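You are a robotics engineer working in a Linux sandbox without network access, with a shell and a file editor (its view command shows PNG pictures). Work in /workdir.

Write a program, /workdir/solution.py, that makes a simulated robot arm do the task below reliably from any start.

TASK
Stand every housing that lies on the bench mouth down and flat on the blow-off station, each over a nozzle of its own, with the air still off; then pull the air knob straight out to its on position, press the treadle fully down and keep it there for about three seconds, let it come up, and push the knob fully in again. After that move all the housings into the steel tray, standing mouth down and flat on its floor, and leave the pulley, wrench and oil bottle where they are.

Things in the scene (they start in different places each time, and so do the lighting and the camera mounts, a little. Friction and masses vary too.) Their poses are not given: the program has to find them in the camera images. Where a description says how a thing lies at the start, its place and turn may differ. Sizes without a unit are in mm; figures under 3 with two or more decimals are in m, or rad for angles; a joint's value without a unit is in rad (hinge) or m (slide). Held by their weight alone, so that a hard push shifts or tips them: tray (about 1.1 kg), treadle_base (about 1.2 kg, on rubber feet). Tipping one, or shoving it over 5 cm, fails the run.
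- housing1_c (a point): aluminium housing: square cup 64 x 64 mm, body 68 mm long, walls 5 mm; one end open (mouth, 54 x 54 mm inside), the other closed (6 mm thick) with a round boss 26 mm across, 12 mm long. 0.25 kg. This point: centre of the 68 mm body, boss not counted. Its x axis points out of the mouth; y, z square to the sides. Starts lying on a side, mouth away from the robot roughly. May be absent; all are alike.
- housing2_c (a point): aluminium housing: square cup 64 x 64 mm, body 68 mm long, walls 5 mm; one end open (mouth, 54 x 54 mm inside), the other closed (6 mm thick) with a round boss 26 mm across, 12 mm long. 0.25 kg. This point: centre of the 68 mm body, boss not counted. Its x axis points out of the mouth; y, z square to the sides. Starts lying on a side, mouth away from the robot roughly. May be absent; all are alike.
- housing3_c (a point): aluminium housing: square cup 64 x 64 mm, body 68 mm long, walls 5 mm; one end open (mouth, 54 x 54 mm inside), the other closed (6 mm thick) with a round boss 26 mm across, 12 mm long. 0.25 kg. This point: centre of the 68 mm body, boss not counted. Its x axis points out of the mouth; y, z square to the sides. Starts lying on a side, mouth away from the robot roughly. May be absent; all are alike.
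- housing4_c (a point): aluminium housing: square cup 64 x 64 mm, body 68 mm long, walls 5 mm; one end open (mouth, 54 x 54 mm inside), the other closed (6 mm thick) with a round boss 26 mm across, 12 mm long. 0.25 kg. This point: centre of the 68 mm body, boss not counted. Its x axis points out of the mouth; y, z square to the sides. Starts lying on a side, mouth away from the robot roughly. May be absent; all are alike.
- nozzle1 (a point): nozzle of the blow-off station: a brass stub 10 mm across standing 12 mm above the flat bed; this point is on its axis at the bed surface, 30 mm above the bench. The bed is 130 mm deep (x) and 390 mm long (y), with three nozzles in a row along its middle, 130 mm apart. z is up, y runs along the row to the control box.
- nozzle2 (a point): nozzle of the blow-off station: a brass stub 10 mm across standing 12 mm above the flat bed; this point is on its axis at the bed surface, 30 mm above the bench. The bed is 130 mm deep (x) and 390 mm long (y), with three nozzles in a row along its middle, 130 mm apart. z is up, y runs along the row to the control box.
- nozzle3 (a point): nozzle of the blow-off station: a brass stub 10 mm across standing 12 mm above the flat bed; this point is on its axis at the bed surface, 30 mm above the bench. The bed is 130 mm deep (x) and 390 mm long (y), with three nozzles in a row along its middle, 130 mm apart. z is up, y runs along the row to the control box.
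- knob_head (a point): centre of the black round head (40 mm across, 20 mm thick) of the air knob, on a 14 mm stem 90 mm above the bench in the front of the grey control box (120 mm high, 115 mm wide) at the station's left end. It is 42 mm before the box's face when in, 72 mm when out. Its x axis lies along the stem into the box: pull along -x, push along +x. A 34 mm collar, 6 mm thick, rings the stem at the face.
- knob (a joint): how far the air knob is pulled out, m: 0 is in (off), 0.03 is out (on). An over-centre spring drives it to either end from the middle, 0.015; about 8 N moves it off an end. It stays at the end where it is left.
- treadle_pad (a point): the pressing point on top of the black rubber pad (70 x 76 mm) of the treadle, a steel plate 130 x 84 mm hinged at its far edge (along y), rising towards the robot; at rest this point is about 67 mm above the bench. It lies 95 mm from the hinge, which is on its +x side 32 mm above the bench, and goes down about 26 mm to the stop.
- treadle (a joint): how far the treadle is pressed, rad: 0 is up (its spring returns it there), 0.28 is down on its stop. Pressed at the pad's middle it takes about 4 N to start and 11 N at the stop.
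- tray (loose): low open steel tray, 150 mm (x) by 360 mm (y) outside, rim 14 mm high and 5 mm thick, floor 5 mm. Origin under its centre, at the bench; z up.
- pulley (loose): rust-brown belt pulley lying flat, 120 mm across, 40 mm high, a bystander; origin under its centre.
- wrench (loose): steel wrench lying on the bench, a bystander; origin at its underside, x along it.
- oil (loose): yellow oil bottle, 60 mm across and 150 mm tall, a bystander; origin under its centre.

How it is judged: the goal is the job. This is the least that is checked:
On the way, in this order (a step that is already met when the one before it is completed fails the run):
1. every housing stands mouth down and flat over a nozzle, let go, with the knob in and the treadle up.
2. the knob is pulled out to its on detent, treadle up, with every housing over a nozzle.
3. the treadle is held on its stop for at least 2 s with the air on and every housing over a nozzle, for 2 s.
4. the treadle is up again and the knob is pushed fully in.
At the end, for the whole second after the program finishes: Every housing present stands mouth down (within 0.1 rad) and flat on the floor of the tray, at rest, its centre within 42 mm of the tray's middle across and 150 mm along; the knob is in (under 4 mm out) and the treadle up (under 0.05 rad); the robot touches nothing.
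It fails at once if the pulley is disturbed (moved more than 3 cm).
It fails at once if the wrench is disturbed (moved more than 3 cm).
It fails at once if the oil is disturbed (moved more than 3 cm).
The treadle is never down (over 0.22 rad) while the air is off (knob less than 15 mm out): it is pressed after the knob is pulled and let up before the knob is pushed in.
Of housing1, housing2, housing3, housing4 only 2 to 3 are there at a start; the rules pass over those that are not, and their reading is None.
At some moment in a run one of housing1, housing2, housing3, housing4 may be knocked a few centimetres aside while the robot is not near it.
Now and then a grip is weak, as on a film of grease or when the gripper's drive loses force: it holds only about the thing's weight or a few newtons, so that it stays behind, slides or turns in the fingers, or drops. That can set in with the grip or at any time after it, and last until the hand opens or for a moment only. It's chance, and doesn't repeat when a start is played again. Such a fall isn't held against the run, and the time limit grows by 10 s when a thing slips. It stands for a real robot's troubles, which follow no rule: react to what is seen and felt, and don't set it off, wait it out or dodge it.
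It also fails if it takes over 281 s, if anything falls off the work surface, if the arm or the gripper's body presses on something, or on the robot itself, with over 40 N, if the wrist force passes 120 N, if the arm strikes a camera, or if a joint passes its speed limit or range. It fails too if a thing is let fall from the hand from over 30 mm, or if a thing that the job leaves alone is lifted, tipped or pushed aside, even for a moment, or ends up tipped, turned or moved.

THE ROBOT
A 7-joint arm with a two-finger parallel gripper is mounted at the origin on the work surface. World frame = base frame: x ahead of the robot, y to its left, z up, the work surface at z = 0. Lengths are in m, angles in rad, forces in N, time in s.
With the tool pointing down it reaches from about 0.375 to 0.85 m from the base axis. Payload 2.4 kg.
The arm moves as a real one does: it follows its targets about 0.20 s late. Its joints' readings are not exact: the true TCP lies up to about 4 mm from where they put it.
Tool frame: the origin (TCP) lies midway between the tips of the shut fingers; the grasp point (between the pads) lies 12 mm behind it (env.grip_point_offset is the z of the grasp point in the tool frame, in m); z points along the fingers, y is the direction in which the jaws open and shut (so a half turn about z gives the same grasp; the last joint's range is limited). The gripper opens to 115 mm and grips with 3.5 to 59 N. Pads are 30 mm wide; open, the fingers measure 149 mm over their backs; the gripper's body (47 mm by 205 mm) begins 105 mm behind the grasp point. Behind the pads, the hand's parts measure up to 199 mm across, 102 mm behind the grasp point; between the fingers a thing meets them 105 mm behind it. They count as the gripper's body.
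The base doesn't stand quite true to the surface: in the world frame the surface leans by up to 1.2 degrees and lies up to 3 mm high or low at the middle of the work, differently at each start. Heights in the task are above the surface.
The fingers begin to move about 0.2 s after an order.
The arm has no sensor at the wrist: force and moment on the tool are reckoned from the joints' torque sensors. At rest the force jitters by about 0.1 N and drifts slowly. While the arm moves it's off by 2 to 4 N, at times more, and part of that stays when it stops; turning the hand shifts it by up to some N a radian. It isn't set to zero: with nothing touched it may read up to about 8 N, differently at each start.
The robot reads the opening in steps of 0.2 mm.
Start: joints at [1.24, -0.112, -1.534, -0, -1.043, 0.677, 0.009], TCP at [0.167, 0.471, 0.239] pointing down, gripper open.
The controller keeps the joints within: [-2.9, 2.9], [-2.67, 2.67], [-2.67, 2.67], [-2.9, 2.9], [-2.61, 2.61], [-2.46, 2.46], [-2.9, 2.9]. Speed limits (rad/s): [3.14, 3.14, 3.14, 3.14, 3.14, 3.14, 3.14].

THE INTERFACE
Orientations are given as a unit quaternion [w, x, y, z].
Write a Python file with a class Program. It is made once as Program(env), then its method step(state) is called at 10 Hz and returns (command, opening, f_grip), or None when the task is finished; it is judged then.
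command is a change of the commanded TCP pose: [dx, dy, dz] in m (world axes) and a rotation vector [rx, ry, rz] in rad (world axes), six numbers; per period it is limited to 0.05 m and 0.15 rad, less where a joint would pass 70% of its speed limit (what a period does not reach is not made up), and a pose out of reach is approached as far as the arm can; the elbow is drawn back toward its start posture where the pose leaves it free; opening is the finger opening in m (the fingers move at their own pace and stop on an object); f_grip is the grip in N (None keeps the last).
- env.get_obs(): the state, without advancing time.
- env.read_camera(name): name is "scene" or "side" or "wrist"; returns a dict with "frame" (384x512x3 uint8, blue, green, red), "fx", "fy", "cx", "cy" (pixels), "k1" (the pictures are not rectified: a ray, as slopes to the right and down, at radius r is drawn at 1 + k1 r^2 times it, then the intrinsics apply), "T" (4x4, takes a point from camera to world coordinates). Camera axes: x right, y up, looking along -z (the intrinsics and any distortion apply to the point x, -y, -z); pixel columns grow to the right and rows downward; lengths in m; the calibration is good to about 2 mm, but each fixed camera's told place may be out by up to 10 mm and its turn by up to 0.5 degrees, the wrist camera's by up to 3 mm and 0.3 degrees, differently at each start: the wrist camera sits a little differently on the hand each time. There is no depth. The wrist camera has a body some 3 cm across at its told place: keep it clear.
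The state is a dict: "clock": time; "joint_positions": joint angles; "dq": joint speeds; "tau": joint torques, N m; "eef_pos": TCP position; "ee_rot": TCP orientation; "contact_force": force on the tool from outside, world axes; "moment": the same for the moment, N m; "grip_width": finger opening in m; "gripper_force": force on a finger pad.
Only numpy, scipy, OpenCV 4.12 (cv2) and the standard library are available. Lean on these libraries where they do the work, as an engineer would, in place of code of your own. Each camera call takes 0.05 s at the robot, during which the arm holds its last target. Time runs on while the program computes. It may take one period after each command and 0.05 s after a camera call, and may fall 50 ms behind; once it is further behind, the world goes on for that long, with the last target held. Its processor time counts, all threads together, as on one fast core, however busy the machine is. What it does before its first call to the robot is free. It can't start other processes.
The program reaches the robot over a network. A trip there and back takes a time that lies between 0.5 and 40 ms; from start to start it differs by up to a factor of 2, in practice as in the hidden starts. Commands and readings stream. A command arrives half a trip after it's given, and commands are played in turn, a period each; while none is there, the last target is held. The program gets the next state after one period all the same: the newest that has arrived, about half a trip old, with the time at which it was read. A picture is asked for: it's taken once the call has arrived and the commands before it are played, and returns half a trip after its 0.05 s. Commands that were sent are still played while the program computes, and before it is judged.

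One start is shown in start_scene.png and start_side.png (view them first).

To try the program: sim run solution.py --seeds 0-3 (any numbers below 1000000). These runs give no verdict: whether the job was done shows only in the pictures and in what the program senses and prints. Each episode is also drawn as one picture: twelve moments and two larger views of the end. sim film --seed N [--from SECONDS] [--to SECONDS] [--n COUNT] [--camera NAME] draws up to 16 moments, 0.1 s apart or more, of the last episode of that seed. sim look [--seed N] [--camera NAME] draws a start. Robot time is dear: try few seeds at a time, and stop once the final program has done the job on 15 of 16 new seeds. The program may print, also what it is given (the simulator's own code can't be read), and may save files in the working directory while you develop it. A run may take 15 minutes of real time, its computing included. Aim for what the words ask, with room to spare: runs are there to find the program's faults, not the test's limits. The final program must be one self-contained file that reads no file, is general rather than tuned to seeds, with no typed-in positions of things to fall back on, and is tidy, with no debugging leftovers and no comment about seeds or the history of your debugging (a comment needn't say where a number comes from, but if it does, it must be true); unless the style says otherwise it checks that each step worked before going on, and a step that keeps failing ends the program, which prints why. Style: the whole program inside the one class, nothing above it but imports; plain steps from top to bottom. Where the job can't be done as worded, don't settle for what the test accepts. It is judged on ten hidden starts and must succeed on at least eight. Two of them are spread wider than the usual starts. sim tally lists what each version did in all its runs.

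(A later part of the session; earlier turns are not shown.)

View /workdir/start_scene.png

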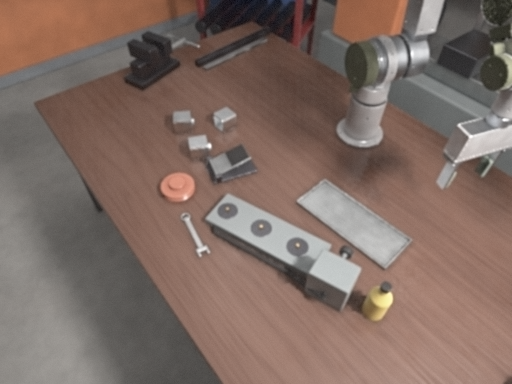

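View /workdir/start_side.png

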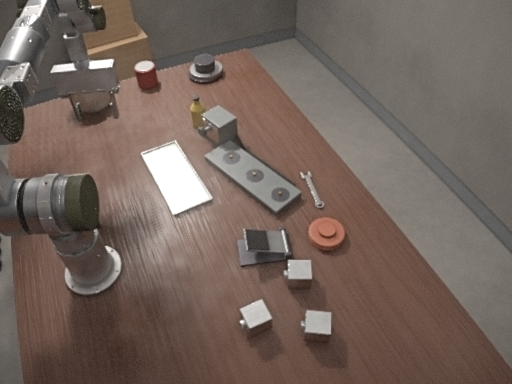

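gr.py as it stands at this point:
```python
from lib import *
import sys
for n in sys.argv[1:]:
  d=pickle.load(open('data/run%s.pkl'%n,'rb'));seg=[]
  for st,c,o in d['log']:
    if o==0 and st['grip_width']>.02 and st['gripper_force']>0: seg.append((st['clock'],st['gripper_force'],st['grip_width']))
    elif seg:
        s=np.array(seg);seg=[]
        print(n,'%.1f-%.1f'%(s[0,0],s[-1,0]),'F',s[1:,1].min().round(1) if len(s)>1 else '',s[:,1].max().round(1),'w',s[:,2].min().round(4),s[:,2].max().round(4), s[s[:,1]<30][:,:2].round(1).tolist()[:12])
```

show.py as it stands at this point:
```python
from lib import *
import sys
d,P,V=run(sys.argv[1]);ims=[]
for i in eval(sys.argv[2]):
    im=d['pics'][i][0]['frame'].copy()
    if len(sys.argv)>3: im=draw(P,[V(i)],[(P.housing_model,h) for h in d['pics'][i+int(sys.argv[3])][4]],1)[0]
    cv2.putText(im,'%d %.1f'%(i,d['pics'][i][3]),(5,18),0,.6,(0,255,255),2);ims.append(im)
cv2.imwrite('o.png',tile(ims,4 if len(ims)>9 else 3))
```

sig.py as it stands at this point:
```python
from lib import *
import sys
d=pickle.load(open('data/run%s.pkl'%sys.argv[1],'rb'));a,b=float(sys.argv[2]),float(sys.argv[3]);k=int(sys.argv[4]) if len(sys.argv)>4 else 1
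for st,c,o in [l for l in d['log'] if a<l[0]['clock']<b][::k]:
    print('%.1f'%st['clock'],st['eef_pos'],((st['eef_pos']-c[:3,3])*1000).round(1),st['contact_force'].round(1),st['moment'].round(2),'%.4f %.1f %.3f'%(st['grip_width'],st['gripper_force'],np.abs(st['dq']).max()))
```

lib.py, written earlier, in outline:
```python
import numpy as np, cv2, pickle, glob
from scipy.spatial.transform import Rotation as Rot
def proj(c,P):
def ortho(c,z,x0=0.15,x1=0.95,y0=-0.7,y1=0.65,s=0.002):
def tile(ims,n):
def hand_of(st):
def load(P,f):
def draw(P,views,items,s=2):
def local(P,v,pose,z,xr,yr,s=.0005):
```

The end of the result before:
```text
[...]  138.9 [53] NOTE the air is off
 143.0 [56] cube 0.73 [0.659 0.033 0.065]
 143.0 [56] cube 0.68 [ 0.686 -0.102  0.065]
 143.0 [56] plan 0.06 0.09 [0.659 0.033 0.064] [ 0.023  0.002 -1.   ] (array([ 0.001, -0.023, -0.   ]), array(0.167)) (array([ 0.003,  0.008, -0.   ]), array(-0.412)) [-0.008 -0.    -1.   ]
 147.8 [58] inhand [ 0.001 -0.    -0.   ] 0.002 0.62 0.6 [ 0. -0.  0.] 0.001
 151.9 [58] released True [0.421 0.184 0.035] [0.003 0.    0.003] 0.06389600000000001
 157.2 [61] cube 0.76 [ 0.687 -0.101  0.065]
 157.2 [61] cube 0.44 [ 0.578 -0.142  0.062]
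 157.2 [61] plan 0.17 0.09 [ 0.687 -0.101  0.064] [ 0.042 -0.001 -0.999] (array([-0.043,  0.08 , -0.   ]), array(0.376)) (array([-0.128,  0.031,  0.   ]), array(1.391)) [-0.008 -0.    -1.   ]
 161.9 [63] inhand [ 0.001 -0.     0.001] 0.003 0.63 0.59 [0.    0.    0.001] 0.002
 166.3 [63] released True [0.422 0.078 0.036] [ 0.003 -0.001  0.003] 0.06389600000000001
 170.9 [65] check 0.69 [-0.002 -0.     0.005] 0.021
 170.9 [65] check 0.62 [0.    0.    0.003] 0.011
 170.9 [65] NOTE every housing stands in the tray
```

View /workdir/pics/film_32_4.png

```bash
cd /workdir; python3 gr.py 5074 5774 1085 3799; python3 show.py 5074 "[8,9,13,14,20,21]";cp o.png o2.png; python3 show.py 5774 "[5,6,7,8,9,15,21,23,24]"; python3 sig.py 5774 36 41 2; python3 sig.py 5774 57.5 60; python3 - <<'E'
from lib import *
for n in (5074,5774,1085,3799):
    d=pickle.load(open('data/run%s.pkl'%n,'rb'));Q=np.array([l[0]['joint_positions'] for l in d['log']]);print(Q.min(0),Q.max(0),len(d['spare_spots']))
E
```

View /workdir/o2.png

View /workdir/o.png

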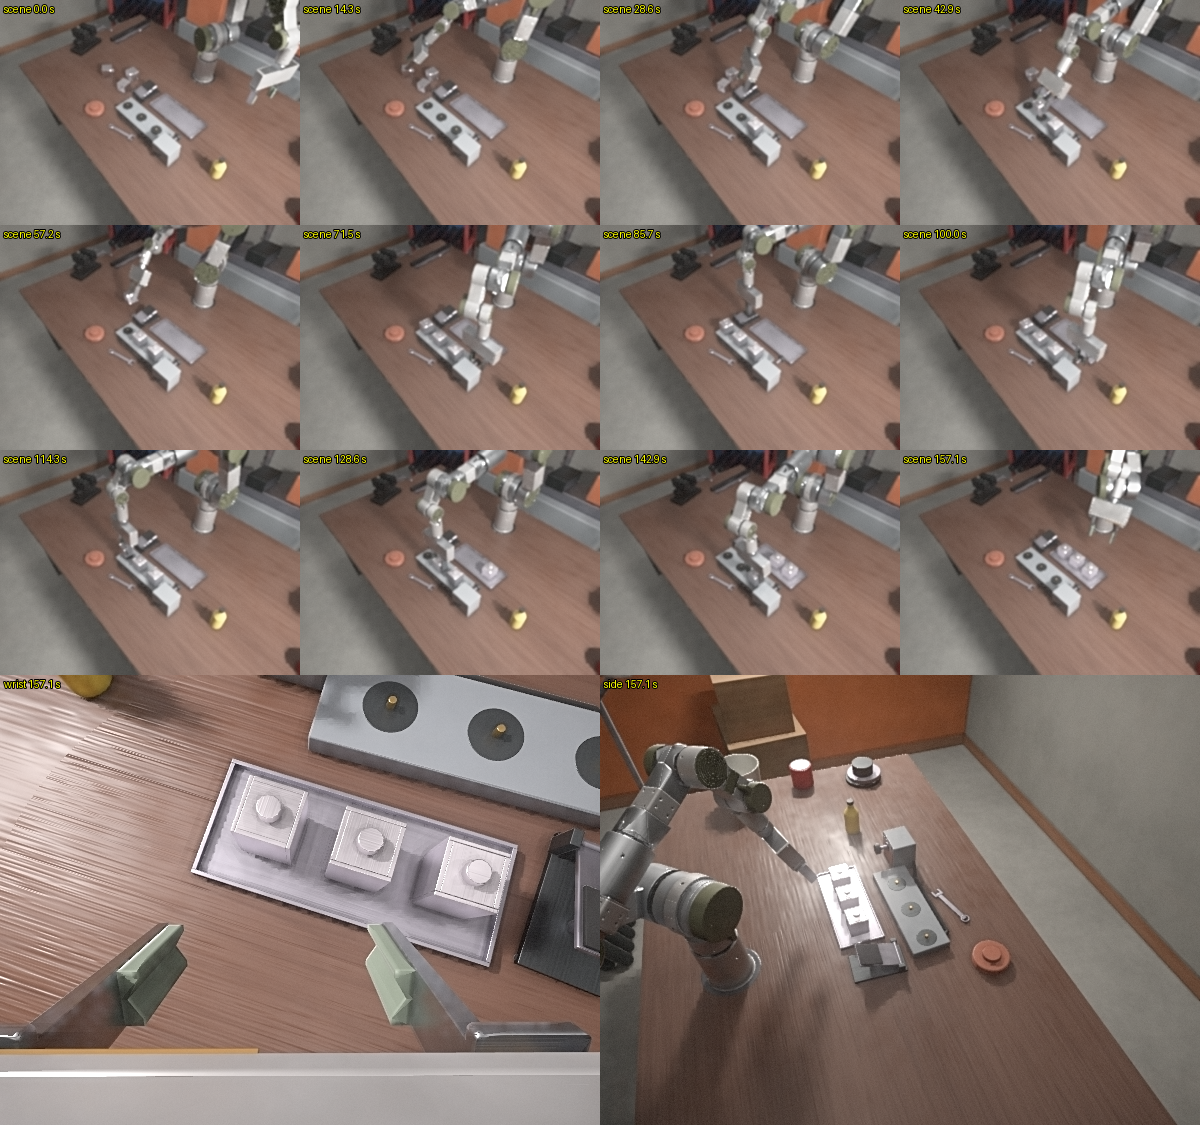

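```text
5074 17.1-19.1 F 8.7 39.2 w 0.0639 0.0659 [[17.4, 8.8], [17.5, 8.7], [17.6, 8.7], [17.7, 8.7], [17.8, 8.7], [17.9, 8.7], [18.0, 8.7], [18.2, 8.7], [18.2, 8.7], [18.4, 8.7], [18.4, 8.7], [18.6, 8.7]]
5074 29.0-36.6 F 39.1 39.3 w 0.0654 0.0655 []
5074 47.8-55.0 F 38.8 39.9 w 0.065 0.0745 [[47.8, 1.8]]
5074 72.4-75.8 F 40.0 40.0 w 0.0639 0.0639 []
5074 85.5-87.2 F 40.0 40.0 w 0.0396 0.0396 []
5074 114.4-116.1 F 40.0 40.0 w 0.0396 0.0396 []
5074 128.3-134.5 F 39.9 40.0 w 0.0639 0.0639 []
5074 143.9-149.2 F 39.8 39.9 w 0.0639 0.0639 []
5774 18.6-27.1 F 39.9 39.9 w 0.0639 0.0639 []
5774 42.5-50.9 F 40.0 40.0 w 0.0639 0.0639 []
5774 61.9-63.6 F 40.0 40.0 w 0.0396 0.0396 []
5774 79.1-80.8 F 40.0 40.0 w 0.0396 0.0396 []
5774 92.4-96.1 F 40.0 40.0 w 0.0639 0.0639 []
5774 105.4-107.1 F 40.0 40.0 w 0.0396 0.0396 []
5774 133.7-135.4 F 40.0 40.0 w 0.0396 0.0396 []
5774 146.9-151.8 F 40.0 40.0 w 0.0639 0.0639 []
5774 161.0-166.2 F 40.0 40.0 w 0.0639 0.0639 []
1085 18.6-25.3 F 39.5 39.6 w 0.0645 0.0645 []
1085 34.9-41.1 F 39.8 39.9 w 0.0639 0.0641 []
1085 52.0-53.8 F 40.0 40.0 w 0.0396 0.0396 []
1085 69.3-71.0 F 40.0 40.0 w 0.0396 0.0396 []
1085 82.5-86.4 F 39.9 40.0 w 0.0639 0.0639 []
1085 95.8-97.5 F 40.0 40.0 w 0.0396 0.0396 []
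1085 124.5-126.2 F 40.0 40.0 w 0.0396 0.0396 []
1085 138.0-144.5 F 39.8 39.9 w 0.0639 0.0639 []
1085 154.6-159.6 F 40.0 40.0 w 0.0639 0.0639 []
3799 17.0-24.3 F 39.9 39.9 w 0.0639 0.0639 []
3799 38.4-45.2 F 39.8 39.8 w 0.0639 0.0639 []
3799 55.0-61.4 F 39.7 39.8 w 0.0641 0.0641 []
3799 72.0-73.8 F 40.0 40.0 w 0.0396 0.0396 []
3799 99.8-101.5 F 40.0 40.0 w 0.0396 0.0396 []
3799 113.3-119.4 F 39.9 40.0 w 0.0639 0.0639 []
3799 128.5-133.1 F 39.6 39.7 w 0.0639 0.0641 []
3799 144.5-150.8 F 40.0 40.0 w 0.0639 0.0639 []
36.1 [ 0.2353 -0.2623  0.1117] [35.3 32.3 -2.4] [ 0.9 -2.5  1.7] [ 0.05  0.39 -0.01] 0.1100 0.0 0.109
36.3 [ 0.2376 -0.2626  0.1114] [31.7 32.5 -1.5] [-1.2 -2.1  1.6] [0.09 0.53 0.03] 0.0911 0.0 0.278
36.5 [ 0.2423 -0.2629  0.111 ] [28.2 32.8 -0.3] [-1.  -1.2  1.4] [0.15 0.52 0.02] 0.0900 0.0 0.470
36.7 [ 0.249  -0.2631  0.1104] [25.  33.4  0.9] [-0.5 -1.8  1.5] [ 0.12  0.5  -0.  ] 0.0900 0.0 0.668
36.9 [ 0.2574 -0.2637  0.1085] [22.1 33.7  1.3] [-0.6 -2.4  0.6] [ 0.06  0.54 -0.01] 0.0900 0.0 0.863
37.1 [ 0.2666 -0.2658  0.1065] [19.1 32.6  1.6] [ 0.5 -0.7  1.3] [ 0.21  0.45 -0.03] 0.0900 0.0 1.036
37.3 [ 0.2776 -0.2657  0.1019] [17.3 33.8 -0.5] [-1.  -2.3  1.9] [ 0.11  0.53 -0.04] 0.0900 0.0 1.175
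37.5 [ 0.2894 -0.2655  0.0976] [16.4 34.9 -2.3] [ 0.2 -2.2  0.4] [ 0.09  0.53 -0.07] 0.0900 0.0 1.254
37.7 [ 0.3019 -0.2664  0.0952] [16.7 35.1 -2.4] [-1.8 -3.  -0.7] [ 0.01  0.68 -0.1 ] 0.0900 0.0 1.260
37.9 [ 0.3143 -0.2674  0.0928] [17.8 35.  -2.7] [-2.5  0.  -0.7] [0.16 0.71 0.06] 0.0900 0.0 1.200
38.1 [ 0.3267 -0.2701  0.0912] [20.3 33.  -2.4] [-1.8 -1.3  0.7] [ 0.09  0.59 -0.04] 0.0900 0.0 1.081
38.3 [ 0.3372 -0.2708  0.0889] [22.7 33.  -3.1] [-2.  -3.6  0. ] [-0.03  0.64 -0.19] 0.0900 0.0 0.923
38.5 [ 0.3463 -0.2715  0.087 ] [25.7 32.7 -3.8] [-2.  -2.3 -0. ] [ 0.    0.63 -0.13] 0.0900 0.0 0.741
38.7 [ 0.3535 -0.2722  0.0855] [29.2 32.4 -4.6] [-0.7 -0.6  0.8] [ 0.04  0.51 -0.04] 0.0900 0.0 0.542
38.9 [ 0.3585 -0.2726  0.0844] [32.9 32.  -5.4] [-2.4 -0.9 -0.3] [ 0.02  0.66 -0.06] 0.0900 0.0 0.339
39.1 [ 0.3622 -0.2729  0.085 ] [36.7 31.7 -4.9] [-1.5  0.3  0.8] [0.04 0.55 0.04] 0.0900 0.0 0.134
39.3 [ 0.3644 -0.2728  0.0861] [38.9 31.8 -3.8] [-1.   0.3  0.6] [0.03 0.53 0.02] 0.0900 0.0 0.057
39.5 [ 0.3652 -0.2729  0.0863] [ 3.8  3.  -0.3] [-1.1  0.7  0.5] [0.05 0.56 0.04] 0.0900 0.0 0.047
39.7 [ 0.3662 -0.2729  0.0883] [27.  20.8 -0.3] [-0.2  0.8  1.4] [0.07 0.43 0.04] 0.0900 0.0 0.202
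39.9 [ 0.3519 -0.2807  0.0873] [26.4 23.9 -2.6] [-2.5  0.4  0.5] [0.04 0.61 0.01] 0.0900 0.0 0.712
40.1 [ 0.3331 -0.2975  0.0881] [ 7.6  7.2 -1.7] [-0.1 -0.1 -1.4] [-0.08  0.71  0.01] 0.0900 0.0 0.444
40.3 [ 0.327  -0.3026  0.0895] [ 1.5  2.1 -0.4] [-1.5 -0.2 -1. ] [-0.09  0.73 -0.01] 0.0900 0.0 0.079
40.5 [ 0.3262 -0.3038  0.0903] [ 0.7  0.8 12.5] [-1.3 -0.7 -1.6] [-0.09  0.77 -0.05] 0.0900 0.0 0.029
40.7 [ 0.3267 -0.3074  0.0875] [ 1.2 -2.8 21.6] [-2.2 -1.2  0.3] [-0.15  0.68 -0.07] 0.0900 0.0 0.083
40.9 [ 0.3257 -0.3043  0.0737] [ 0.2  0.3 19.8] [-2.8  0.1  0.9] [-0.09  0.66 -0.02] 0.0900 0.0 0.101
57.6 [0.5152 0.2862 0.1569] [ 37.  -28.3 -14.9] [ 2.9 -0.3  0.8] [-0.3   0.13  0.  ] 0.1151 0.0 0.482
57.7 [0.5065 0.3026 0.1569] [ 28.3 -11.9 -14.9] [ 2.3 -2.3  0.6] [-0.4   0.19  0.05] 0.1151 0.0 0.392
57.8 [0.5005 0.3145 0.1575] [ 22.3   0.1 -14.3] [ 1.7 -0.8  1. ] [-0.3   0.23  0.05] 0.1151 0.0 0.249
57.9 [0.4976 0.3196 0.1572] [ 19.4   5.2 -14.6] [ 2.1 -1.6  0.8] [-0.37  0.19  0.04] 0.1151 0.0 0.118
58.0 [0.4963 0.3207 0.1559] [ 18.2   6.3 -15.9] [ 2.2 -2.   1.1] [-0.39  0.21  0.03] 0.1151 0.0 0.052
58.1 [0.4964 0.3211 0.1561] [ 13.5   7.8 -13.2] [ 1.9 -2.6  1.1] [-0.44  0.22  0.05] 0.1151 0.0 0.019
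58.3 [0.4968 0.3215 0.1567] [ 0.9 11.4 -5.7] [ 1.1 -1.9  1.2] [-0.4   0.3   0.04] 0.1151 0.0 0.013
58.4 [0.4976 0.322  0.1566] [-17.1  16.5   4.4] [ 1.1 -1.8  1.5] [-0.38  0.25  0.01] 0.1151 0.0 0.112
58.5 [0.5016 0.322  0.1535] [-34.1  21.7  12.4] [-0.7 -0.9  0.8] [-0.31  0.4   0.03] 0.1100 0.0 0.444
58.6 [0.5136 0.3198 0.1479] [-40.9  24.2  16.9] [-1.  -1.2  1.7] [-0.29  0.41  0.05] 0.0986 0.0 0.735
58.7 [0.5304 0.3159 0.1389] [-37.2  23.4  14.9] [-1.  -1.1  0.1] [-0.27  0.35  0.02] 0.0862 0.0 0.924
58.8 [0.5493 0.3112 0.1281] [-23.   19.9   6.6] [ 0.9  0.  -0.7] [-0.17  0.13 -0.  ] 0.0738 0.0 0.946
58.9 [0.5666 0.3065 0.1173] [-5.7 15.2 -4.3] [ 0.1 -0.1 -0.2] [-0.15  0.16 -0.01] 0.0654 0.0 0.788
59.0 [0.5787 0.3027 0.1086] [  6.4  11.4 -12.9] [ 1.9 -0.8  1.1] [-0.17  0.09 -0.  ] 0.0642 0.0 0.484
59.1 [0.5848 0.3007 0.1042] [ 12.5   9.4 -17.3] [ 3.  -1.4  0.4] [-0.21 -0.05  0.04] 0.0641 0.0 0.199
59.2 [0.5872 0.2997 0.1044] [ 15.    8.4 -17.1] [ 2.2 -0.9 -1.1] [-0.17 -0.05  0.02] 0.0641 0.0 0.095
59.3 [0.5897 0.2994 0.1066] [ 2.6  1.2 -2.2] [ 1.6 -1.1 -0.1] [-0.19 -0.01  0.04] 0.0641 0.0 0.040
59.4 [0.5903 0.299  0.1072] [ 9.3  3.6 -6.9] [ 1.2 -1.6 -0.6] [-0.21  0.02  0.06] 0.0641 0.0 0.040
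59.5 [0.5895 0.2986 0.1076] [ 14.7   6.1 -11.8] [ 1.2 -2.1 -0.4] [-0.25  0.04  0.08] 0.0641 0.0 0.137
59.6 [0.5878 0.2974 0.1103] [ 15.5   6.1 -11.2] [ 1.8 -1.1  0.4] [-0.15 -0.01  0.06] 0.0641 0.0 0.297
59.7 [0.584  0.2935 0.1142] [11.7  2.2 -7.3] [2.4 0.1 2. ] [-0.08 -0.02 -0.03] 0.0641 0.0 0.347
59.8 [0.5802 0.2921 0.1179] [ 8.   0.8 -3.6] [ 1.2  0.1 -0.2] [-0.04 -0.05  0.  ] 0.0641 0.0 0.253
59.9 [0.5771 0.2907 0.1198] [ 4.8 -0.6 -1.7] [ 0.8 -1.4  0.5] [-0.12  0.01  0.06] 0.0641 0.0 0.125
60.0 [0.5748 0.2904 0.1204] [ 2.5 -0.9 -1.1] [ 1.5 -1.7  0.9] [-0.13 -0.03  0.07] 0.0641 0.0 0.055
[-1.3548 -1.1979 -2.5565 -0.227  -1.4496 -0.0178 -1.2039] [ 1.3445  0.3469 -1.3473  0.8973 -0.718   0.6881  1.027 ] 13
[-1.3271 -1.1336 -2.5744 -0.2095 -1.6699 -0.7186 -2.2762] [ 1.2396  0.6067 -0.9949  1.9525 -0.3772  0.8751  1.8566] 15
[-1.1978 -1.0348 -2.5487 -0.1943 -1.3179 -0.1445 -0.8022] [ 1.2398  0.7961 -1.0536  0.9562 -0.6669  0.8801  1.111 ] 20
[-1.2231 -1.1263 -2.3899 -0.2001 -1.391  -0.2436 -1.4894] [ 1.2399  0.7532 -0.9725  0.9285 -0.4506  0.9451  1.4911] 22
```

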